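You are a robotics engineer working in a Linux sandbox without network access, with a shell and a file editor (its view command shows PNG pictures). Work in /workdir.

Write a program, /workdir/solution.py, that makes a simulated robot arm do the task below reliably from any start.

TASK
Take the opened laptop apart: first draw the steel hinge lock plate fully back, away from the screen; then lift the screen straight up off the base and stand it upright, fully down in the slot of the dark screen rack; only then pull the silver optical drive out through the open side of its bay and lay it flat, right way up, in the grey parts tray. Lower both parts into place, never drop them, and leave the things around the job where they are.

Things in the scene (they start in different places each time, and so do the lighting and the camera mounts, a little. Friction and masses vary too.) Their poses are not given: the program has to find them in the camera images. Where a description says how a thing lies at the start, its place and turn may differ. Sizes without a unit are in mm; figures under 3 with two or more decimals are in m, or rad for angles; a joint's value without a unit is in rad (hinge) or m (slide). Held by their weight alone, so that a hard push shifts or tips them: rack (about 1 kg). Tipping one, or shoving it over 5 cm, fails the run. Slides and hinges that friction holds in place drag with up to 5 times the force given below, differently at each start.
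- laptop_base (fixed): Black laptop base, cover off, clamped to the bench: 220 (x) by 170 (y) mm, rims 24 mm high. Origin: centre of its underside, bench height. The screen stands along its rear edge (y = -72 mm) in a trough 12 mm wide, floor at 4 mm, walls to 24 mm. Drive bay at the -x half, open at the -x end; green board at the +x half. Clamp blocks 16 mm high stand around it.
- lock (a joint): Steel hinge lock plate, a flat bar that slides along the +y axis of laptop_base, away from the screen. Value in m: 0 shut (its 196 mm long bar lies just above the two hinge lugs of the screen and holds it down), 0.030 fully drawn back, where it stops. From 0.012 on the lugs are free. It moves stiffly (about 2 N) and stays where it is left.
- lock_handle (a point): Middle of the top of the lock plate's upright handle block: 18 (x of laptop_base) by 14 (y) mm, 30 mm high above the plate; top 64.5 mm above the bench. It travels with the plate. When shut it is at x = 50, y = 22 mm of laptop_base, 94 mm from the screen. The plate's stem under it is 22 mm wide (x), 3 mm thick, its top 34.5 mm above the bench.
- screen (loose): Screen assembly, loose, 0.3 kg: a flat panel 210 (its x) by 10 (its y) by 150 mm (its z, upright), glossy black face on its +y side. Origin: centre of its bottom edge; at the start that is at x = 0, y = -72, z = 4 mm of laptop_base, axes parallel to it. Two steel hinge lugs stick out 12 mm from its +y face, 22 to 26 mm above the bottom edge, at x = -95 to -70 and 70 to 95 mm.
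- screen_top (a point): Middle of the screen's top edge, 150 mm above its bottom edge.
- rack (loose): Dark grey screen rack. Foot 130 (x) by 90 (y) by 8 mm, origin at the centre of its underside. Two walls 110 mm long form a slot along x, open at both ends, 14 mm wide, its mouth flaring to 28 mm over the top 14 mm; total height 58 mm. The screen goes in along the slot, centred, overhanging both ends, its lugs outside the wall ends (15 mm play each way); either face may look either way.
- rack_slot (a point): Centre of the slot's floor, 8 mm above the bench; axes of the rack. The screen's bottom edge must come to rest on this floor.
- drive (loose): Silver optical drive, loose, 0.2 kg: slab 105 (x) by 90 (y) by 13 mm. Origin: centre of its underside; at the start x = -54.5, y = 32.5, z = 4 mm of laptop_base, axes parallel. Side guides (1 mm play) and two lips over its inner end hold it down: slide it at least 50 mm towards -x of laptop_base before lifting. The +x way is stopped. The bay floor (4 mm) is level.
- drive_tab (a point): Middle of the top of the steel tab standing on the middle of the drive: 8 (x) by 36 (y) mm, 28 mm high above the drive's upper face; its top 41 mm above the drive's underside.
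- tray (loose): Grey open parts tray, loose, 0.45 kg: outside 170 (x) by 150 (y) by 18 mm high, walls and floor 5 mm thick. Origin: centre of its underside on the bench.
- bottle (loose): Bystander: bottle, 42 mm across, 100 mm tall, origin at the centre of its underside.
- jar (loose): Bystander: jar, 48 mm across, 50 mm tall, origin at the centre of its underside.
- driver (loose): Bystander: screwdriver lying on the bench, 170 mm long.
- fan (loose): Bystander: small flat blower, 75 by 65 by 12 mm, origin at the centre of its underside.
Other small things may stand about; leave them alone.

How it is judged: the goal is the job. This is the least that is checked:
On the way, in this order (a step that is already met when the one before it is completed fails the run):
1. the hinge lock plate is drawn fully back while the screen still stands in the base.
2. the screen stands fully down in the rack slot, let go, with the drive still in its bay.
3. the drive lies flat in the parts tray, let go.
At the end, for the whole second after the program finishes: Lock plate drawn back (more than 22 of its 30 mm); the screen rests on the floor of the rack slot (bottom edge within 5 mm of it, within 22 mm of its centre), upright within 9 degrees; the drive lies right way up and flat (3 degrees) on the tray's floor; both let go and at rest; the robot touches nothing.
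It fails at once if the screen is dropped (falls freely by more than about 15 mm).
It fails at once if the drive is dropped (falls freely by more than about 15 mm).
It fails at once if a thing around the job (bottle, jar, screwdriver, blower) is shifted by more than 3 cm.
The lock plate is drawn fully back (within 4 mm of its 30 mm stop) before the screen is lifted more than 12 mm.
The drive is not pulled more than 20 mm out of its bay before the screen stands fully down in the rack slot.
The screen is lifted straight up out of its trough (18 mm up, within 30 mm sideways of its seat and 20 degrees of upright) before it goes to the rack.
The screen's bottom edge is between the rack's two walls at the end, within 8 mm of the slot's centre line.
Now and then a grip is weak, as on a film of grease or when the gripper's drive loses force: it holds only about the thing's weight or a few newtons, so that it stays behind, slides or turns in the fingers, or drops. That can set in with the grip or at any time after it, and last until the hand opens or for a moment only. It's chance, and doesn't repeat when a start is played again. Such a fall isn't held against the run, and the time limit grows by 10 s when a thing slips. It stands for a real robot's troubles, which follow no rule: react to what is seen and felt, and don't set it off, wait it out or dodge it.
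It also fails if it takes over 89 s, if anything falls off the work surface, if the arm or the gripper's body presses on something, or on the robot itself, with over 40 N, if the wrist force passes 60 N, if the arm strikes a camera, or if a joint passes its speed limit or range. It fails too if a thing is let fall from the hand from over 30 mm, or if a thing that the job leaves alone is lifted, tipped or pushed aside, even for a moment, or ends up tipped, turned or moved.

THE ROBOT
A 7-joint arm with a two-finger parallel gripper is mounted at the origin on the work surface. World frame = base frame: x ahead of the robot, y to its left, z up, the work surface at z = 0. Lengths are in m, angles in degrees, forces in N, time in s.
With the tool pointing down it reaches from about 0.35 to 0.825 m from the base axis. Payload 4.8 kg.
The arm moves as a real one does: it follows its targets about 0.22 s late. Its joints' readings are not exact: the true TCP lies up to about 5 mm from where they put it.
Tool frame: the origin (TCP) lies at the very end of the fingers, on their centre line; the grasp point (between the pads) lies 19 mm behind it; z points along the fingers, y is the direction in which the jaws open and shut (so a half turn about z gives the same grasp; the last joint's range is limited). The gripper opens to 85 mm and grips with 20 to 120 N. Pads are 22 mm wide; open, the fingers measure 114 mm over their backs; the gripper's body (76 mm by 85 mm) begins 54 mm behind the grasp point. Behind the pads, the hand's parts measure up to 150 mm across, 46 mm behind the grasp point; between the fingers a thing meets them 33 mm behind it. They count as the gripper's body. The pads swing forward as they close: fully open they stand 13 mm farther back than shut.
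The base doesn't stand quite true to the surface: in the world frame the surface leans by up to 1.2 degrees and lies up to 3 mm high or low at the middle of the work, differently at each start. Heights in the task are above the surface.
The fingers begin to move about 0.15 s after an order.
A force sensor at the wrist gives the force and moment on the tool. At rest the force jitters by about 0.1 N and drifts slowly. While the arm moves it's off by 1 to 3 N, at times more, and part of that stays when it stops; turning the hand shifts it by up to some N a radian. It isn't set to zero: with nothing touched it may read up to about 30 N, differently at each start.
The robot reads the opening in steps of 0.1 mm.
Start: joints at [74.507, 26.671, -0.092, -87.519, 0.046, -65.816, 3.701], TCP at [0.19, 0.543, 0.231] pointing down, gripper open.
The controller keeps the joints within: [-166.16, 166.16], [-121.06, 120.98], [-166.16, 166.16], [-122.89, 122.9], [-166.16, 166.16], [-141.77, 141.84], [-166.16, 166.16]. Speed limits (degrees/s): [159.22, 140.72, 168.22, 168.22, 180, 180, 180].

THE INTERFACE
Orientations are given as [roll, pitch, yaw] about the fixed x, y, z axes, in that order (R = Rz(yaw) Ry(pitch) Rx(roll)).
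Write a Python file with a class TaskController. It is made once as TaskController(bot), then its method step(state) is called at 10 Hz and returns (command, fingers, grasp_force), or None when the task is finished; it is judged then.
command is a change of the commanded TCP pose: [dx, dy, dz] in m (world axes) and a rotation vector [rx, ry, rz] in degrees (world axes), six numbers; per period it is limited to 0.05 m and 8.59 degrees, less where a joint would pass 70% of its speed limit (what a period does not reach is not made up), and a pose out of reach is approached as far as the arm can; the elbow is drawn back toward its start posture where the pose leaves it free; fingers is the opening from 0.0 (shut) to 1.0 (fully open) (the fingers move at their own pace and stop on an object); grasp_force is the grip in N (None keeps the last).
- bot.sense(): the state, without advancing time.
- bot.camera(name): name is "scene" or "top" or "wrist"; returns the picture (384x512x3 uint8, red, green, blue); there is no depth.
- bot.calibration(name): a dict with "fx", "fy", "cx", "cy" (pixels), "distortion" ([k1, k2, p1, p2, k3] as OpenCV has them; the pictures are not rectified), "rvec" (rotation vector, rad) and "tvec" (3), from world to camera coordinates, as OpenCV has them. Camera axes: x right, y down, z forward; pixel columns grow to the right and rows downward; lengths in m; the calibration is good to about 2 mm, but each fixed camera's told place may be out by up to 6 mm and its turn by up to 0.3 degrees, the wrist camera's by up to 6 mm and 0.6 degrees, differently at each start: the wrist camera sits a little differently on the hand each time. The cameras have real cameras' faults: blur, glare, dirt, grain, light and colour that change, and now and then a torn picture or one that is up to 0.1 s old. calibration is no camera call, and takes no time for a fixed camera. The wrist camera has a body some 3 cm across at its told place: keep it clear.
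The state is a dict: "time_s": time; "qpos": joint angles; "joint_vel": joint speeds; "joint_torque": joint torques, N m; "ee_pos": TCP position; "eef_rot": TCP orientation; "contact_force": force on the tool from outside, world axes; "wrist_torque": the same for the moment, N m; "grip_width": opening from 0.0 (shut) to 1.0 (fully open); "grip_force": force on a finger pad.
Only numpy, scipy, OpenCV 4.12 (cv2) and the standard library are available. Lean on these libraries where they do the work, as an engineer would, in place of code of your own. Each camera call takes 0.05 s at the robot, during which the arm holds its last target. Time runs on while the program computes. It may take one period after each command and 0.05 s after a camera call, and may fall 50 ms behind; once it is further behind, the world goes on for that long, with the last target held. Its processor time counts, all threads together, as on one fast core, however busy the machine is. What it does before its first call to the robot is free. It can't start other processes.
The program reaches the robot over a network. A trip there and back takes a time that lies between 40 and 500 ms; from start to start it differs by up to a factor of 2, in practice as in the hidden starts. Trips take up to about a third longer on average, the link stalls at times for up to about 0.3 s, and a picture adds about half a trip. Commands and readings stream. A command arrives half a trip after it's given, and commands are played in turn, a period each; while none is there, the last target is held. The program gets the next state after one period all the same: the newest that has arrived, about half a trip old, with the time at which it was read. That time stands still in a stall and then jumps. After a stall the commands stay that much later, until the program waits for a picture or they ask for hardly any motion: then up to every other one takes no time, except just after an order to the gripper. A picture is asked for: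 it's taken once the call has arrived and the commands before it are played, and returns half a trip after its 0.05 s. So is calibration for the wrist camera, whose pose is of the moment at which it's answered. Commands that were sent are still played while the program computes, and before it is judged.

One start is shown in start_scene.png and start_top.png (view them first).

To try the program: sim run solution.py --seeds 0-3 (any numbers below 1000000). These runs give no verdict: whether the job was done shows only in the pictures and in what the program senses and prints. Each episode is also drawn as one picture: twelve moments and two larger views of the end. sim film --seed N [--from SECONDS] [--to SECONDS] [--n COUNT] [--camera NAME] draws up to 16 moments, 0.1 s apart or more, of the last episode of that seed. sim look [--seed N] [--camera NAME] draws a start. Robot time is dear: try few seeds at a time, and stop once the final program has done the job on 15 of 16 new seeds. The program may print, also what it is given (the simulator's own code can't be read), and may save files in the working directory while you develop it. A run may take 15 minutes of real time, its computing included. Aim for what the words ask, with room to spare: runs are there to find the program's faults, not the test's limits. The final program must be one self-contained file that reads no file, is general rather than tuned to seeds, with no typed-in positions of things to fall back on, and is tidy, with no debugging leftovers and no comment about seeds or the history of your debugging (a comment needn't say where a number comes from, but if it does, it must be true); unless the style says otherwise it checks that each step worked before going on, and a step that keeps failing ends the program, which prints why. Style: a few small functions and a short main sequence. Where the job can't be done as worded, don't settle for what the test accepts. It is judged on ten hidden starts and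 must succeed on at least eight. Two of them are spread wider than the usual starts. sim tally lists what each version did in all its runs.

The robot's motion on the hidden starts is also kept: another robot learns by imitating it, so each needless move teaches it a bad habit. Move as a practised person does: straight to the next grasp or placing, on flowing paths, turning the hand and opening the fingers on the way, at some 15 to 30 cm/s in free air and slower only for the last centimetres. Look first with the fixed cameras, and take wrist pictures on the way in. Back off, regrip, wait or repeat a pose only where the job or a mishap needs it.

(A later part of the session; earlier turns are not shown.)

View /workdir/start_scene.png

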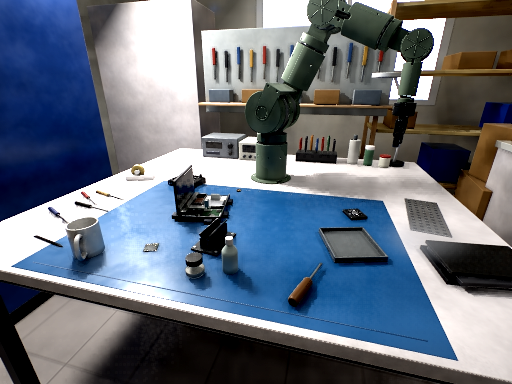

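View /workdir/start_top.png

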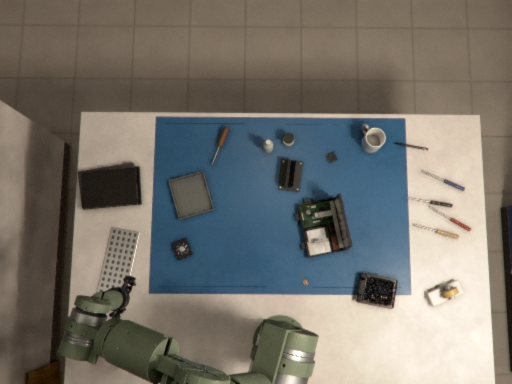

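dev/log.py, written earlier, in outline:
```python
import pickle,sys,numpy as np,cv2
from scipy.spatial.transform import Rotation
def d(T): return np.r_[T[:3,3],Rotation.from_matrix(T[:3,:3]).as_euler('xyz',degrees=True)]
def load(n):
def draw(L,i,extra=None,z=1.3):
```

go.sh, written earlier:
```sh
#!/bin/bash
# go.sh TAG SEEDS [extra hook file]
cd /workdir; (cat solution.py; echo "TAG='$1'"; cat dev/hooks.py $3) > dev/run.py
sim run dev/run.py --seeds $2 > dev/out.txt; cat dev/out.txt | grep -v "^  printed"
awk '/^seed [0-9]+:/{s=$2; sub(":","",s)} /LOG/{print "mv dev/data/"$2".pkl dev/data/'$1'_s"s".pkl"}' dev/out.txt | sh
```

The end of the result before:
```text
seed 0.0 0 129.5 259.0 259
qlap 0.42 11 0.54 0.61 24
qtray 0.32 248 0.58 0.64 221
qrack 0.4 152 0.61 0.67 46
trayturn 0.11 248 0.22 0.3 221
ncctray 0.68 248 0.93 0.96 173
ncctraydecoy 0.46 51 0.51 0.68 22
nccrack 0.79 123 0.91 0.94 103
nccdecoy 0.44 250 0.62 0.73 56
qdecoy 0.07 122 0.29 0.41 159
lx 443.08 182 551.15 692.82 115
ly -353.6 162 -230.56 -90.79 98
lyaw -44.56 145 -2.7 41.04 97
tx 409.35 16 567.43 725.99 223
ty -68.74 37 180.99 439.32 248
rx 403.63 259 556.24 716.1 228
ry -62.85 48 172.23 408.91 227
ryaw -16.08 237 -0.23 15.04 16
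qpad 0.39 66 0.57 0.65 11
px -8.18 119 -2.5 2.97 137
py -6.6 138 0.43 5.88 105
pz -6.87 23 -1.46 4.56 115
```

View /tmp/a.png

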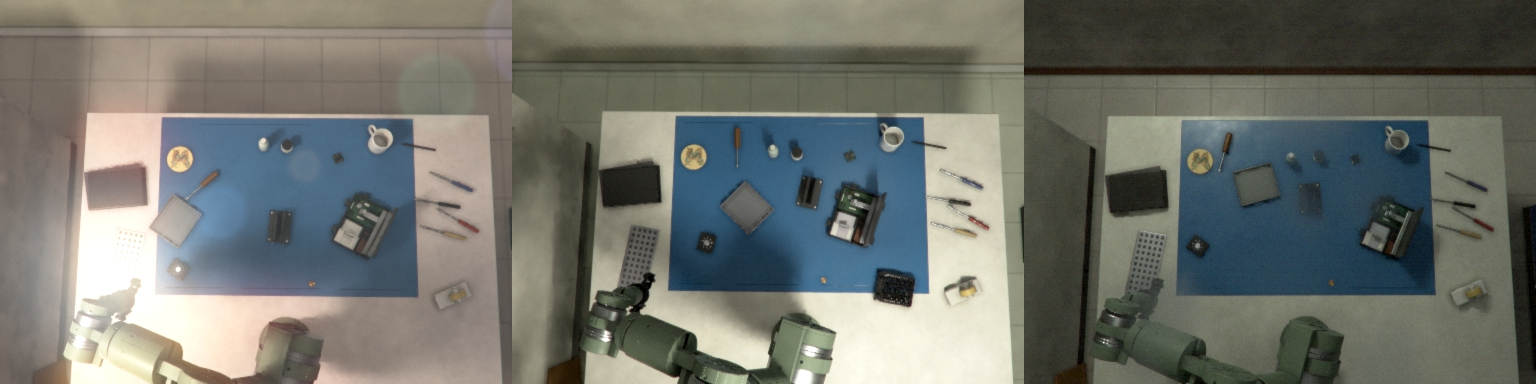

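```bash
cd /workdir; cat > dev/offmat.py <<'E'
from log import *
from multiprocessing import Pool
import pickle,os
L=load('e_s12');_,cal,ext,_=L['pics'][0]
def survey(im):
    v=S.View(im,cal,ext);r=(10,10,0,0,0,8)
    l,a=S.fit(v,S.BASE+S.LOCK,[S.search(v,S.LAPTOP_PLAN,180)],r);y,b=S.fit(v,S.TRAY[:1],[S.search(v,S.TRAY_PLAN,90,[l])],r);k,c=S.fit(v,S.RACK[:1],[S.search(v,S.RACK_PLAN,90,[l,y])],r)
    return v,(l,y,k),(a,b,c)
def img(s): return cv2.imread(f'dev/looks/top_{s}.png')[...,::-1]
def ref(s): return survey(img(s))[1]
def one(s):
    im=img(s);T=REF[s];v=S.View(im,cal,ext);j=1 if T[1][1,3]>T[2][1,3] else 2
    if T[j][1,3]<250: return None
    u=v.project(T[j],[(0,0,0.)])[0];f=im.astype('f4')
    mat=np.median(f[int(u[1])-40:int(u[1])+40,170:260].reshape(-1,3),0);tab=np.median(f[125:160,118:145].reshape(-1,3),0)
    b=np.log((cv2.GaussianBlur(f,(0,0),.7)[...,2]+12)/(cv2.GaussianBlur(f,(0,0),.7)[...,0]+12));bm=np.log((mat[2]+12)/(mat[0]+12));bt=np.log((tab[2]+12)/(tab[0]+12))
    al=(((b-bt)/(bm-bt)-.2)/.6).clip(0,1);al[:,int(u[0])+OFF:]=0
    g=(f*(1-al[...,None])+al[...,None]*tab*(f[...,1:2]/mat[1]).clip(0,1.1)).clip(0,255).astype('u1')
    if s<12: cv2.imwrite(f'/tmp/off{s}.png',g[...,::-1])
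    _,T2,q=survey(g);e=d(np.linalg.inv(T[j])@T2[j]);e[5]=(e[5]+90)%180-90
    return s,j,e[[0,1,5]],q[j]
def same(s):
    _,T2,q=survey(img(s));return max(np.abs(a-b)[:2,3].max() for a,b in zip(T2,REF[s])),min(q)
cv2.setNumThreads(0)
if not os.path.exists('dev/ref.pkl'): pickle.dump(Pool(4).map(ref,range(260)),open('dev/ref.pkl','wb'))
REF=pickle.load(open('dev/ref.pkl','rb'))
for OFF in (-8,0,6):
    R=[r for r in Pool(4).map(one,range(120)) if r];bad=[r for r in R if abs(r[2][:2]).max()>9 or abs(r[2][2])>3.5 or r[3]<.22]
    print(OFF,len(R),'bad',len(bad),[(r[0],r[1],r[2].round().tolist(),round(float(r[3]),2)) for r in bad[:8]])
if len(sys.argv)>1: R=np.array(Pool(4).map(same,range(260)));print(R.max(0),R.min(0))
E
python3 dev/offmat.py; ls /tmp/off*
```

```text
-8 90 bad 36 [(5, 2, [-241.0, 117.0, -8.0], 0.23), (6, 2, [268.0, 54.0, -9.0], 0.34), (9, 2, [140.0, 58.0, -14.0], 0.34), (13, 2, [113.0, 127.0, 70.0], 0.21), (16, 2, [197.0, 61.0, 75.0], 0.37), (18, 1, [56.0, 281.0, -79.0], 0.37), (21, 2, [235.0, 49.0, -27.0], 0.33), (22, 1, [-360.0, -483.0, 8.0], 0.06)]
0 90 bad 76 [(1, 1, [242.0, 68.0, 83.0], 0.21), (4, 1, [-215.0, -138.0, 28.0], 0.26), (5, 2, [210.0, 15.0, -13.0], 0.31), (6, 2, [266.0, 56.0, -7.0], 0.21), (7, 1, [-9.0, 11.0, 88.0], 0.3), (8, 1, [2.0, 172.0, 86.0], 0.17), (9, 2, [139.0, 61.0, -10.0], 0.19), (10, 1, [-9.0, 13.0, -89.0], 0.27)]
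6 90 bad 87 [(1, 1, [240.0, 43.0, 84.0], 0.27), (4, 1, [-215.0, -138.0, 28.0], 0.26), (5, 2, [-250.0, 60.0, -10.0], 0.2), (6, 2, [270.0, 47.0, 26.0], 0.23), (7, 1, [-227.0, -83.0, -50.0], 0.25), (8, 1, [2.0, 172.0, 86.0], 0.17), (9, 2, [139.0, 61.0, -10.0], 0.19), (10, 1, [-96.0, -184.0, 66.0], 0.25)]
/tmp/off1.png
/tmp/off10.png
/tmp/off4.png
/tmp/off5.png
/tmp/off6.png
/tmp/off7.png
/tmp/off8.png
/tmp/off9.png
```

```bash
cd /workdir && cat solution.py && cat dev/offmat.py && cat dev/survey.py && cat dev/go.sh && ls dev
```

View /workdir/start_top.png

```text
"""Take the opened laptop apart: draw the lock, stand the screen in the rack, lay the drive in the tray.

The top camera finds the things roughly. Just before each grasp or placing, one wrist picture
fixes the pose by fitting the thing's outlines to the picture's edges. Stops and floors are felt.

Lengths are in mm and angles in degrees. A pose is a 4x4 matrix. The hand always points down,
so a place for it is just (x, y, z, yaw).
"""
import itertools
from types import SimpleNamespace

import cv2
import numpy as np
from scipy.ndimage import gaussian_filter1d, maximum_filter
from scipy.spatial.distance import cdist
from scipy.spatial.transform import Rotation

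PERIOD = 0.1
FAST, NEAR, SLOW, TOUCH = 280, 120, 50, 4   # speeds, mm/s
TURN = 80                                   # degrees/s
WIDE, OPEN, GRIP = 85, 34, 20               # finger openings, mm, and grip force, N
SCREEN_HOLD, DRIVE_HOLD = 110, 24           # height of the TCP above a held part's underside
ABOVE_SCREEN = 215                          # TCP height at which a held drive clears the standing screen
LOCK_TRAVEL = 30
UP = np.array([0, 0, 1, 0])
TRIES = 3


class Failed(Exception):
    """A step did not work."""


def require(condition, reason):
    if not condition:
        raise Failed(reason)


# ---------------------------------------------------------------- geometry

def pose(xyz=(0, 0, 0), rpy=(0, 0, 0)):
    matrix = np.eye(4)
    matrix[:3, :3] = Rotation.from_euler("xyz", rpy, degrees=True).as_matrix()
    matrix[:3, 3] = xyz
    return matrix


def apply(frame, points):
    return np.asarray(points) @ frame[:3, :3].T + frame[:3, 3]


def within(frame, points):
    """World points in a thing's own frame."""
    return apply(np.linalg.inv(frame), points)


def yaw_of(frame):
    return np.degrees(np.arctan2(frame[1, 0], frame[0, 0]))


def place(frame, x, y, z, yaw=None):
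    """The hand's place at a point of a thing's frame, turned like the thing unless a yaw is given."""
    return np.r_[apply(frame, (x, y, z)), yaw_of(frame) if yaw is None else yaw]


def box(x0, x1, y0, y1, z0, z1):
    return np.array(list(itertools.product((x0, x1), (y0, y1), (z0, z1))), float)


def disc(x, y, z, radius):
    return np.array([(x + radius * np.cos(a), y + radius * np.sin(a), z) for a in np.arange(10) * np.pi / 5])


# ---------------------------------------------------------------- what the things look like
# A model is a list of convex shapes, each with the change of colour that is met on entering it.

def brighter(change):
    return change.mean(-1)


def darker(change):
    return -change.mean(-1)


def less_blue(change):
    return change[..., 0] - change[..., 2]


def different(change):
    return np.sqrt((change * change).mean(-1))


def moved(model, *shift):
    return [(shape + shift, cue) for shape, cue in model]


PADS = [(shape, different) for side in (1, -1) for shape in (
    box(11, 11, side * 44.6, side * 50.3, -49.5, -13), box(-11, 11, side * 42.7, side * 44.6, -49.5, -13))]
BASE = [(box(-109, 110, -85, 85, 0, 24), less_blue),
        (box(-103.5, -51, -12.5, 76.5, 17, 17), brighter), (box(-51, -2, -5.5, 70, 17, 17), brighter)]
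LOCK = [(box(39.5, 61, -47, 37, 31.5, 34.5), brighter), (box(-98, 98, -65, -47, 31.5, 34.5), brighter)]
SCREEN = [(box(-105, 105, -5, 5, 150, 150), different)] + 3 * [(box(70, 95, 5, 17, 26, 26), different)]
RACK = [(box(-65, 65, -45, 45, 0, 8), less_blue)] + [
    (disc(x, y, 10, 5.2), brighter) for x in (-55, 55) for y in (-36, 36)]
DRIVE = [(box(-48.5, 52.5, -45, 45, 13, 13), different), (box(-54, -48.5, -44, 44, 13, 13), different),
         (box(-4, 4, -18, 18, 41, 41), different)]
TRAY = [(box(-85, 85, -75, 75, 0, 18), less_blue), (box(-80, 80, -70, 70, 18, 18), darker)]

# A plan is a thing seen from far above: rectangles (x0, x1, y0, y1, value) of blueness, then of brightness.
LAPTOP_PLAN = [[(-135, 135, -85, 110, 1), (-110, 110, -85, 85, 0)],
               [(-110, 110, -65, 85, 0), (-107, -2, -12, 77, 1), (-98, 98, -65, -47, .6), (39, 61, -47, 37, .6)]]
TRAY_PLAN = [[(-105, 105, -95, 95, 1), (-85, 85, -75, 75, 0)]]
RACK_PLAN = [[(-85, 85, -65, 65, 1), (-65, 65, -45, 45, 0)]]
DRIVE_PLAN = [[(-70, 70, -62, 62, 1), (-52, 52, -45, 45, 0)], [(-70, 70, -62, 62, 0), (-52, 52, -45, 45, 1)]]

# How far (x, y, z, roll, pitch, yaw) a wrist picture may move a pose.
ROUGH = 25, 25, 16, 0, 0, 4     # from the top camera
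FAIR = 16, 16, 14, 0, 0, 4      # from the top camera, less its error at a thing nearby
FINE = 8, 8, 8, 0, 0, 2         # from an earlier wrist picture


# ---------------------------------------------------------------- vision

def extrinsics(calibration):
    matrix = pose(1000 * np.ravel(calibration["tvec"]))
    matrix[:3, :3] = Rotation.from_rotvec(np.ravel(calibration["rvec"])).as_matrix()
    return matrix


class View:
    """A picture, and the camera's pose when it was taken."""

    def __init__(self, picture, lens, to_camera):
        self.matrix = np.array([[lens["fx"], 0, lens["cx"]], [0, lens["fy"], lens["cy"]], [0, 0, 1]])
        self.distortion, self.to_camera = np.array(lens["distortion"]), to_camera
        self.rgb = cv2.GaussianBlur(picture.astype(np.float32), (0, 0), 0.8)
        self.light = cv2.blur(self.rgb.mean(2), (41, 41)) + 8

    def project(self, frame, points):
        points = apply(self.to_camera @ frame, points)
        return cv2.projectPoints(points, np.zeros(3), np.zeros(3), self.matrix, self.distortion)[0][:, 0]

    def shows(self, pixels):
        return ((pixels > 4) & (pixels < np.array(self.light.shape[::-1]) - 5)).all(-1)


def sample(image, pixels):
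    return cv2.remap(image, pixels.astype(np.float32), None, cv2.INTER_LINEAR, borderMode=cv2.BORDER_REPLICATE)


def correlate(layer, rectangles, yaw, cell):
    """Normalised correlation of a map of the bench with turned rectangles, at every cell."""
    half = int(np.sqrt(2) * np.abs(rectangles).max() / cell)
    x, y = np.meshgrid(*[np.arange(-half, half + 1) * cell] * 2)
    point = (x + 1j * y) * np.exp(-1j * np.radians(yaw))
    kernel, mask = np.zeros((2, *x.shape), np.float32)
    for x0, x1, y0, y1, value in rectangles:
        inside = (x0 <= point.real) & (point.real <= x1) & (y0 <= point.imag) & (point.imag <= y1)
        kernel[inside], mask[inside] = value, 1
    kernel = (kernel - kernel.sum() / mask.sum()) * mask
    spread = cv2.filter2D(layer ** 2, -1, mask) - cv2.filter2D(layer, -1, mask) ** 2 / mask.sum()
    return cv2.filter2D(layer, -1, kernel) / np.linalg.norm(kernel) / np.sqrt(spread + 1e-3 * mask.sum())


def search(view, plan, span, taken=(), cell=8):
    """The rough pose, turned by up to `span` and away from those taken, at which a plan best matches the bench."""
    x, y = np.meshgrid(np.arange(120, 960, cell), np.arange(-720, 720, cell))
    reachable = (x > 250) & (np.abs(y) < 600) & (np.hypot(x, y) < 850)
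    pixels = view.project(pose(), np.c_[x.ravel(), y.ravel(), np.full(x.size, 15)]).reshape(*x.shape, 2)
    log = np.log(sample(view.rgb, pixels) + 12)
    layers = log[..., 2] - log[..., 0], log[..., 1] - log[..., 1].mean()
    free = np.all([reachable, view.shows(pixels)] + [np.hypot(x - p[0, 3], y - p[1, 3]) > 110 for p in taken], 0)
    yaws = range(-span, span, 10)
    match = free * np.array([sum(correlate(*pair, yaw, cell) for pair in zip(layers, plan)) for yaw in yaws])
    turn, i = divmod(match.argmax(), x.size)
    return pose((x.flat[i], y.flat[i], 0), (0, 0, yaws[turn]))


def outline(view, frame, shape):
    """Points every few pixels along a shape's outline in the picture, and the outline's directions there."""
    pixels = view.project(frame, shape).astype(np.float32)
    hull = cv2.convexHull(pixels, returnPoints=False).ravel()
    points, directions = [], []
    for i, j in zip(hull, np.roll(hull, -1)):
        count, side = int(np.linalg.norm(pixels[j] - pixels[i]) / 6) + 1, shape[j] - shape[i]
        points += [shape[i] + side * (k + 0.5) / count for k in range(count)]
        directions += [side / np.linalg.norm(side)] * count
    shown = view.shows(view.project(frame, points))
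    return np.array(points)[shown], np.array(directions)[shown]


def peaks(view, model, frame, reach, steps):
    """Try a model on a grid of poses within `reach` of `frame`.

    Returns the best local peaks: their poses, and the mean strength (0 to 1) of the edges under the outlines."""
    outlines = [outline(view, frame, shape) for shape, _ in model]
    points, directions = (np.vstack(column) for column in zip(*outlines))
    if len(points) < 20:
        return [(frame, 0)]
    pixels = view.project(frame, points)
    normals = (view.project(frame, points + directions) - pixels)[:, ::-1] * (-1, 1)
    normals /= np.linalg.norm(normals, axis=1, keepdims=True)
    # How many half pixels each point moves across its edge at the end of each range.
    sway = [((view.project(frame @ pose(d[:3], d[3:]), points) - pixels) * normals).sum(1) for d in np.eye(6)]
    sway = np.float32(2 * reach[:, None] * sway)
    width = int(np.abs(sway).sum(0).max()) + 6
    across = pixels[:, None] + normals[:, None] * np.arange(-width, width + 1)[:, None] / 2
    change = 2 * np.gradient(sample(view.rgb, across), axis=1) / sample(view.light, across)[..., None]
    parts = np.split(change, np.cumsum([len(p) for p, _ in outlines]))
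    edge = np.vstack([cue(part) for part, (_, cue) in zip(parts, model)]).clip(0)
    blur = 0.6 * np.linalg.norm(np.abs(sway).mean(1)) / (steps - 1)
    edge = gaussian_filter1d(edge / (edge + 0.1), max(blur, 1), axis=1)
    grid = np.stack(np.meshgrid(*[np.linspace(-1, 1, steps) if r else 0 for r in reach]), -1)
    index = (np.float32(grid.reshape(-1, 6)) @ sway + (width + 0.5)).astype(np.int32)
    index += np.arange(len(points), dtype=np.int32) * edge.shape[1]
    strength = edge.take(index).mean(1).reshape(grid.shape[:-1])
    top = strength == maximum_filter(strength, 3)
    best = np.argsort(-strength[top])[:4]
    return [(frame @ pose(d[:3], d[3:]), value) for d, value in zip(grid[top][best] * reach, strength[top][best])]


def fit(view, model, guesses, reach):
    """Move a model, coarse to fine, until its outlines lie on the picture's edges. Returns the pose and strength."""
    for scale, steps, keep in ((1, 11, 4), (0.3, 7, 2), (0.12, 7, 1), (0.05, 7, 1), (0.02, 5, 1)):
        found = [peak for guess in guesses for peak in peaks(view, model, guess, scale * np.array(reach), steps)]
        found.sort(key=lambda peak: -peak[1])
        guesses = [frame for frame, _ in found[:keep]]
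    return found[0]


def locate(view, name, model, reach, *guesses, least=0.22):
    frame, strength = fit(view, model, guesses, reach)
    require(strength > least, f"the {name} is not to be seen")
    return frame


# ---------------------------------------------------------------- the robot

class Robot:
    """The arm and its hand. Motions are generators that yield one command per period."""

    def __init__(self, bot):
        self.bot, self.state = bot, bot.sense()
        self.target, self.opening = self.here(), WIDE
        self.held = 0       # thickness of the part in the fingers
        self.lens = bot.calibration("wrist")
        self.mount = extrinsics(self.lens) @ self.tool()

    def tool(self):
        return pose(1000 * np.array(self.state["ee_pos"]), self.state["eef_rot"])

    def here(self):
        return place(self.tool(), 0, 0, 0)

    def width(self):
        return WIDE * self.state["grip_width"]

    def send(self, target):
        if self.held and self.width() < self.held - 3:
            self.held = 0
            raise Failed("the part slipped out of the fingers")
        change, self.target = target - self.target, target
        return [*change[:3] / 1000, 0, 0, change[3]], self.opening / WIDE, GRIP

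    def glide(self, *legs, ease=5):
        """Follow (place, speed) legs in one flowing motion, its corners and ends rounded over `ease` periods."""
        places = np.array([self.target] + [goal for goal, _ in legs])
        steps, speeds = np.diff(places, axis=0), [speed for _, speed in legs]
        spans = np.maximum(np.linalg.norm(steps[:, :3], axis=1) / speeds, np.abs(steps[:, 3]) / TURN)
        times = np.r_[0, np.cumsum(spans + 1e-6)]
        ticks = np.arange(2 - ease, times[-1] / PERIOD + ease) * PERIOD
        window = np.hanning(ease + 2)[1:-1]
        path = [np.convolve(np.interp(ticks, times, axis), window / window.sum(), "valid") for axis in places.T]
        for target in np.transpose(path):
            yield self.send(target)

    def rise(self, height, speed=FAST):
        """The leg that goes straight up to at least a height."""
        return np.r_[self.target[:2], max(height, self.target[2]), self.target[3]], speed

    def until_contact(self, motion, direction, threshold):
        """Follow a motion until something pushes back, then stop pressing. Returns whether something did."""
        free = np.array(self.state["contact_force"])
        for command in motion:
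            yield command
            if (free - self.state["contact_force"]) @ direction > threshold:
                ahead = (self.target - self.here())[:3] @ direction
                yield self.send(self.target - np.r_[direction, 0] * (ahead + 1))
                return True
        return False

    def settle(self, speed):
        """Let the hand catch up with its target, until it is slower than `speed`."""
        for _ in range(15):
            time, before = self.state["time_s"], self.here()
            yield self.send(self.target)
            if (np.linalg.norm((self.here() - before)[:3]) < speed * (self.state["time_s"] - time)
                    and np.linalg.norm((self.here() - self.target)[:3]) < 12):
                return

    def grip(self, thickness):
        """Shut the fingers while easing the hand up: the pads swing forward and would press the part down."""
        self.opening = 0
        for lift in [2, 1, 1, 1] + 12 * [0]:
            yield self.send(self.target + lift * UP)
            if self.state["grip_force"] > 0 and self.width() < thickness + 1.5:
                break
        require(abs(self.width() - thickness) < 3, f"the fingers shut to {self.width():.1f} mm, not {thickness}")
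        self.held = thickness

    def release(self):
        self.opening, self.held, shut = OPEN, 0, self.width()
        for _ in range(15):
            yield self.send(self.target)
            if self.width() > shut + 3:
                return
        raise Failed("the fingers do not open")

    def wrist_view(self):
        picture, self.state = self.bot.camera("wrist"), self.bot.sense()
        return View(picture, self.lens, self.mount @ np.linalg.inv(self.tool()))

    def look(self, measure):
        """Come to rest and measure something in a wrist picture; in a second one if the first is bad."""
        yield from self.settle(20)
        try:
            return measure(self.wrist_view())
        except Failed:
            return measure(self.wrist_view())
< truncated lines 329-340 >
... off the screen."""
    def cost(yaw):
        camera = apply(pose(frame[:3, 3], (0, 0, yaw)), (80, 0, 0))
        twist = abs(yaw - np.degrees(np.arctan2(frame[1, 3], frame[0, 3])))
        return abs(yaw - robot.target[3]) + 1000 * (twist > 150) + 500 * (screen_clearance(scene, camera) < 45)
    return min((yaw_of(frame) + turn + laps for turn in turns for laps in (-360, 0, 360)), key=cost)


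def held_screen(robot, view, hold):
    """The pose of the screen, gripped `hold` above its underside. It may have slid down or swung about the pads."""
    drop = hold + 19
    slid = robot.tool() @ pose((0, 0, -4), (180, 0, 0))
    screen = locate(view, "held screen", moved(SCREEN, 0, 0, -drop), (0, 0.6, 22, 0, 8, 0.8), slid) @ pose((0, 0, -drop))
    slip = robot.here()[2] - hold - screen[2, 3]
    # A small difference is as likely the picture's error as the grip's.
    return pose((0, 0, slip / 2)) @ screen if abs(slip) < 6 else screen


def held_drive(robot, view, turn):
    """The drive's pose in the fingers, where its tab may have slid."""
    return locate(view, "held drive", DRIVE, (0.6, 8, 12, 3, 0, 0), robot.tool() @ pose((0, 0, DRIVE_HOLD + 5), (180, 0, turn)))


def set_down(robot, see_part, part, floor, yaw, entry):
    """Lower the held part, straight down from `entry` above a floor, until it is felt to rest there; let go."""
    goal = np.r_[floor[:3, 3] + robot.here()[:3] - part[:3, 3], yaw]
    descent = robot.glide((goal + entry * UP, FAST), (goal + entry / 2 * UP, NEAR), (goal + 6 * UP, 70))
    touched = yield from robot.until_contact(descent, -UP[:3], 12)
    if not touched:
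        touched = yield from robot.until_contact(robot.glide((goal - 9 * UP, TOUCH), ease=1), -UP[:3], 5)
    if not touched or robot.here()[2] - goal[2] > 9:
        part = yield from robot.look(see_part)
        gap = part[2, 3] - floor[2, 3]
        require(gap < 9, f"the part stopped {gap:.0f} mm above its place")
    yield from robot.release()


def is_stowed(view, scene):
    """Update the drive's pose, and tell whether it lies on the tray's floor, clear of the rims."""
    scene.drive = locate(view, "drive", DRIVE, FINE, scene.drive)
    if np.linalg.norm(within(scene.tray, scene.drive[:3, 3])) > 60:
        return False
    tray = locate(view, "tray", TRAY, FAIR, scene.tray)
    corners = within(tray, apply(scene.drive, box(-52, 52, -45, 45, 0, 0)))
    return (np.abs(corners - (0, 0, 5)) < (81, 71, 9)).all()


def find_lost_screen(robot, *sites):
    """After a slip the screen can only be taken up again if it still stands. Returns its site."""
    site = min(sites, key=lambda frame: np.linalg.norm(frame[:2, 3] - robot.here()[:2]))
    robot.opening = 60
    yield from robot.glide(robot.rise(190), (place(site, 0, 0, 200), FAST))
    yield from robot.look(lambda view: locate(view, "standing screen", SCREEN, (12, 3, 6, 7, 0, 0), site, least=0.35))
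    return site


def find_lost_drive(robot, scene):
    """Look for the drive below where it was lost, then closely from above its tab. Returns whether it is stowed."""
    def from_afar(view):
        found = search(view, DRIVE_PLAN, 90) @ pose((0, 0, 5))
        guesses = found, found @ pose(rpy=(0, 0, 180)), scene.drive
        return locate(view, "drive", DRIVE, (16, 16, 14, 0, 0, 8), *guesses, least=0.35)
    robot.opening = WIDE
    yield from robot.glide(robot.rise(170), (np.r_[robot.here()[:2], ABOVE_SCREEN, robot.target[3]], FAST))
    scene.drive = yield from robot.look(from_afar)
    yaw, robot.opening = best_yaw(robot, scene, scene.drive, (-90, 90)), OPEN
    yield from robot.glide((place(scene.drive, 0, 0, 190, yaw), FAST), (place(scene.drive, 0, 0, 125, yaw), FAST))
    return (yield from robot.look(lambda view: is_stowed(view, scene)))


def take_drive(robot, scene):
    """Go down over the tab, slide the drive clear of the bay's lips if it is under them, and grip it."""
    drive = scene.drive
    scene.turn = 90 if (robot.target[3] - yaw_of(drive)) % 360 < 180 else -90
    yaw = best_yaw(robot, scene, drive, [scene.turn])
    yield from robot.glide((place(drive, -2, 0, 65, yaw), FAST), (place(drive, -2, 0, DRIVE_HOLD, yaw), NEAR))
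    x, y, _ = within(scene.laptop, drive[:3, 3])
    if -112 < x < -45 and abs(y - 32.5) < 8:
        # The tab slides between loose fingers: a tight grip would force the arm's sag on the bay.
        robot.opening = 12
        yield from robot.glide((place(scene.laptop, -110, 32.5, 4 + DRIVE_HOLD, yaw), 80), ease=3)
        robot.opening = 0
        yield from robot.glide((place(scene.laptop, -119, 32.5, 4 + DRIVE_HOLD, yaw), 30), ease=2)
        scene.drive = scene.laptop @ pose((-119, 32.5, 4))
    else:
        yield from robot.settle(60)
    yield from robot.grip(8)


# ---------------------------------------------------------------- the steps

def survey(robot, scene, again):
    """Find the things with the top camera, and the wrist camera's true seat from the finger pads that it sees."""
    lens = robot.bot.calibration("top")
    view = View(robot.bot.camera("top"), lens, extrinsics(lens))
    reach = 10, 10, 0, 0, 0, 8
    scene.laptop = locate(view, "laptop", BASE + LOCK, reach, search(view, LAPTOP_PLAN, 180))
    scene.tray = locate(view, "tray", TRAY[:1], reach, search(view, TRAY_PLAN, 90, [scene.laptop]))
    scene.rack = locate(view, "rack", RACK[:1], reach, search(view, RACK_PLAN, 90, [scene.laptop, scene.tray]))
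    view = View(robot.bot.camera("wrist"), robot.lens, robot.mount)
    pads = locate(view, "hand", PADS, (11, 9, 9, 0, 0, 0), pose())
    robot.mount = robot.mount @ locate(view, "hand", PADS, (1.5, 1.5, 1.5, 0, 0, 0.5), pads)
    yield robot.send(robot.target)


def approach_laptop(robot, scene, again):
    yield from robot.glide((place(scene.laptop, 20, 28, 180), FAST))
    laptop = yield from robot.look(lambda view: locate(view, "laptop", BASE + LOCK, ROUGH, scene.laptop))
    error = pose(laptop[:3, 3] - scene.laptop[:3, 3])
    scene.laptop, scene.rack, scene.tray = laptop, error @ scene.rack, error @ scene.tray


def draw_lock(robot, scene, again):
    """Straddle the handle and draw it back between loose fingers, until its stop is felt."""
    laptop, drawn, robot.opening = scene.laptop, 0, OPEN
    if again:
        yield from robot.glide(robot.rise(110), (place(laptop, 20, 40, 180), FAST))
        half_drawn = laptop @ pose((0, LOCK_TRAVEL / 2, 0))
        lock = yield from robot.look(lambda view: locate(view, "lock", LOCK, (2, 18, 3, 0, 0, 0), half_drawn))
        drawn = within(laptop, lock[:3, 3])[1]
    yield from robot.glide((place(laptop, 50, 23 + drawn, 85), FAST), (place(laptop, 50, 23 + drawn, 47), NEAR))
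    robot.opening = 20
    yield from robot.glide((place(laptop, 50, 47, 47), SLOW), (place(laptop, 50, 52, 47), 20), ease=1)
    stopped = yield from robot.until_contact(robot.glide((place(laptop, 50, 70, 47), 8), ease=1), laptop[:3, 1], 6)
    drawn = within(laptop, robot.here()[:3])[1] - robot.width() / 2 + 7 - 22
    require(stopped and abs(drawn - LOCK_TRAVEL) < 6, f"the lock's stop was not felt (drawn {drawn:.0f} mm)")


def rack_screen(robot, scene, again):
    seat = scene.laptop @ pose((0, -72, 4))
    lift = [robot.rise(SCREEN_HOLD + 130)]
    if not robot.held:
        if not again:
            robot.opening = OPEN
            arc = [(place(scene.laptop, *point), FAST) for point in ((48, 48, 110), (25, 0, 195), (0, -72, 204))]
        elif (yield from find_lost_screen(robot, seat, scene.rack @ pose((0, 0, 8)))) is seat:
            arc = []
        else:
            return
        yield from robot.glide(*arc, (place(seat, 0, 0, SCREEN_HOLD), NEAR))
        yield from robot.settle(60)
        yield from robot.grip(10)
        scene.hold = robot.here()[2] - seat[2, 3]
        lift = [(place(seat, 0, 0, SCREEN_HOLD + 32), SLOW), (place(seat, 0, 0, SCREEN_HOLD + 135), FAST)]
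    # Just short of the rack, the screen does not hide it from the camera.
    yield from robot.glide(*lift, (place(scene.rack, 0, -55, SCREEN_HOLD + 130), FAST))
    rack, screen = yield from robot.look(
        lambda view: (locate(view, "rack", RACK, ROUGH, scene.rack), held_screen(robot, view, scene.hold)))
    scene.rack, scene.tray = rack, pose(rack[:3, 3] - scene.rack[:3, 3]) @ scene.tray
    slot = rack @ pose((0, 0, 8))
    yield from set_down(robot, lambda view: held_screen(robot, view, scene.hold), screen, slot, yaw_of(slot), entry=100)


def stow_drive(robot, scene, again):
    if not again:
        # The camera goes on the side of the empty trough, away from the rack.
        yaw, model = yaw_of(scene.laptop) - 90, BASE + moved(LOCK, 0, LOCK_TRAVEL, 0)
        yield from robot.glide(robot.rise(ABOVE_SCREEN), (place(scene.laptop, -54.5, 32.5, 150, yaw), FAST))
        scene.laptop = yield from robot.look(lambda view: locate(view, "laptop", model, FINE, scene.laptop))
        scene.drive = scene.laptop @ pose((-54.5, 32.5, 4))
    elif not robot.held and (yield from find_lost_drive(robot, scene)):
        return
    if not robot.held:
        yield from take_drive(robot, scene)
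    yaw = best_yaw(robot, scene, scene.tray, (0, 90, 180, 270))
    near_screen = screen_clearance(scene, np.linspace(robot.target[:2], scene.tray[:2, 3])) < 125
    height = ABOVE_SCREEN if near_screen else 150
    # Low over the tray, the drive does not hide its rims from the camera.
    yield from robot.glide(robot.rise(robot.target[2] + 25, SLOW), robot.rise(height),
                           (place(scene.tray, 0, 0, height, yaw), FAST), (place(scene.tray, 0, 0, 75, yaw), FAST))
    scene.tray, drive = yield from robot.look(
        lambda view: (locate(view, "tray", TRAY, FAIR, scene.tray), held_drive(robot, view, scene.turn)))
    yaw = best_yaw(robot, scene, scene.tray, [90 * round((yaw - yaw_of(scene.tray)) / 90)])
    floor = scene.tray @ pose((0, 0, 5))
    yield from set_down(robot, lambda view: held_drive(robot, view, scene.turn), drive, floor, yaw, entry=30)
    scene.drive = pose(floor[:3, 3], (0, 0, yaw - scene.turn))
    yield from robot.glide(robot.rise(130))
    require((yield from robot.look(lambda view: is_stowed(view, scene))), "the drive does not lie flat in the tray")


def job(robot):
    scene = SimpleNamespace()
    for step in (survey, approach_laptop, draw_lock, rack_screen, stow_drive):
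        for attempt in range(TRIES):
            try:
                yield from step(robot, scene, again=attempt > 0)
                break
            except Failed as reason:
                print(f"{step.__name__}: {reason}")
        else:
            print(f"Stopped: {step.__name__} failed {TRIES} times.")
            return


class TaskController:
    def __init__(self, bot):
        self.robot = Robot(bot)
        self.commands = job(self.robot)

    def step(self, state):
        self.robot.state = state
        return next(self.commands, None)
from log import *
from multiprocessing import Pool
import pickle,os
L=load('e_s12');_,cal,ext,_=L['pics'][0]
def survey(im):
    v=S.View(im,cal,ext);r=(10,10,0,0,0,8)
    l,a=S.fit(v,S.BASE+S.LOCK,[S.search(v,S.LAPTOP_PLAN,180)],r);y,b=S.fit(v,S.TRAY[:1],[S.search(v,S.TRAY_PLAN,90,[l])],r);k,c=S.fit(v,S.RACK[:1],[S.search(v,S.RACK_PLAN,90,[l,y])],r)
    return v,(l,y,k),(a,b,c)
def img(s): return cv2.imread(f'dev/looks/top_{s}.png')[...,::-1]
def ref(s): return survey(img(s))[1]
def one(s):
    im=img(s);T=REF[s];v=S.View(im,cal,ext);j=1 if T[1][1,3]>T[2][1,3] else 2
    if T[j][1,3]<250: return None
    u=v.project(T[j],[(0,0,0.)])[0];f=im.astype('f4')
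    mat=np.median(f[int(u[1])-40:int(u[1])+40,170:260].reshape(-1,3),0);tab=np.median(f[125:160,118:145].reshape(-1,3),0)
    b=np.log((cv2.GaussianBlur(f,(0,0),.7)[...,2]+12)/(cv2.GaussianBlur(f,(0,0),.7)[...,0]+12));bm=np.log((mat[2]+12)/(mat[0]+12));bt=np.log((tab[2]+12)/(tab[0]+12))
    al=(((b-bt)/(bm-bt)-.2)/.6).clip(0,1);al[:,int(u[0])+OFF:]=0
    g=(f*(1-al[...,None])+al[...,None]*tab*(f[...,1:2]/mat[1]).clip(0,1.1)).clip(0,255).astype('u1')
    if s<12: cv2.imwrite(f'/tmp/off{s}.png',g[...,::-1])
    _,T2,q=survey(g);e=d(np.linalg.inv(T[j])@T2[j]);e[5]=(e[5]+90)%180-90
    return s,j,e[[0,1,5]],q[j]
def same(s):
    _,T2,q=survey(img(s));return max(np.abs(a-b)[:2,3].max() for a,b in zip(T2,REF[s])),min(q)
cv2.setNumThreads(0)
if not os.path.exists('dev/ref.pkl'): pickle.dump(Pool(4).map(ref,range(260)),open('dev/ref.pkl','wb'))
REF=pickle.load(open('dev/ref.pkl','rb'))
for OFF in (-8,0,6):
    R=[r for r in Pool(4).map(one,range(120)) if r];bad=[r for r in R if abs(r[2][:2]).max()>9 or abs(r[2][2])>3.5 or r[3]<.22]
    print(OFF,len(R),'bad',len(bad),[(r[0],r[1],r[2].round().tolist(),round(float(r[3]),2)) for r in bad[:8]])
if len(sys.argv)>1: R=np.array(Pool(4).map(same,range(260)));print(R.max(0),R.min(0))
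from log import *
from multiprocessing import Pool
np.set_printoptions(precision=2)
L=load('e_s12');_,cal,ext,_=L['pics'][0];_,wc,wm,_=L['pics'][1]
def one(s):
    v=S.View(cv2.imread(f'dev/looks/top_{s}.png')[...,::-1],cal,ext);r=(10,10,0,0,0,8)
    l,a=S.fit(v,S.BASE+S.LOCK,[S.search(v,S.LAPTOP_PLAN,180)],r);y,b=S.fit(v,S.TRAY[:1],[S.search(v,S.TRAY_PLAN,90,[l])],r);k,c=S.fit(v,S.RACK[:1],[S.search(v,S.RACK_PLAN,90,[l,y])],r)
    dec,e=S.fit(v,S.RACK[:1],[S.search(v,S.RACK_PLAN,90,[l,y,k])],r)
    global ncc
    def ncc(T,plan=S.RACK_PLAN):
        x,yy=np.meshgrid(np.arange(-200,201,8)+T[0,3],np.arange(-200,201,8)+T[1,3]);px=v.project(S.pose(),np.c_[x.ravel(),yy.ravel(),0*x.ravel()+15]).reshape(*x.shape,2);lg=np.log(S.sample(v.rgb,px)+12)
        return S.correlate(lg[...,2]-lg[...,0],plan[0],S.yaw_of(T),8)[24:27,24:27].max()
    dt=S.search(v,S.TRAY_PLAN,90,[l,y])
    alt=S.fit(v,S.TRAY[:1],[y@S.pose(rpy=(0,0,90))],r)[1]
    o=[s,a,b,c,b-alt,ncc(y,S.TRAY_PLAN),ncc(dt,S.TRAY_PLAN),ncc(k),ncc(dec),e,*d(l)[[0,1,5]],*d(y)[:2],*d(k)[[0,1,5]]]
    try: w=S.View(cv2.imread(f'dev/looks/wrist_{s}.png')[...,::-1],wc,wm)
    except TypeError: return o+[np.nan]*4
    P,q=S.fit(w,S.PADS,[S.pose()],(11,9,9,0,0,0));return o+[q,*P[:3,3]]
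if __name__=='__main__':
    cv2.setNumThreads(0);R=np.array(Pool(4).map(one,range(260)))
    for j,n in enumerate('seed qlap qtray qrack trayturn ncctray ncctraydecoy nccrack nccdecoy qdecoy lx ly lyaw tx ty rx ry ryaw qpad px py pz'.split()):
        x=R[:,j];print(n,np.nanmin(x).round(2),int(np.nanargmin(x)),np.nanmean(x).round(2),np.nanmax(x).round(2),int(np.nanargmax(x)))
#!/bin/bash
# go.sh TAG SEEDS [extra hook file]
cd /workdir; (cat solution.py; echo "TAG='$1'"; cat dev/hooks.py $3) > dev/run.py
sim run dev/run.py --seeds $2 > dev/out.txt; cat dev/out.txt | grep -v "^  printed"
awk '/^seed [0-9]+:/{s=$2; sub(":","",s)} /LOG/{print "mv dev/data/"$2".pkl dev/data/'$1'_s"s".pkl"}' dev/out.txt | sh
clear.py
cons.py
data
fit0.py
fit1.py
geo.py
go.sh
hooks.py
inj_drop.py
inj_stay.py
kin.py
kin2.py
log.py
looks
offmat.py
out.txt
pad.py
probe0.py
probe1.py
probe2.py
ref.pkl
run.py
show.py
sum.py
survey.py
t1.py
t2.py
t3.py
t4.py
t5.py
t6.py
t7.py
t8.py
top0.py
top1.py
top1.txt
v1.py
```

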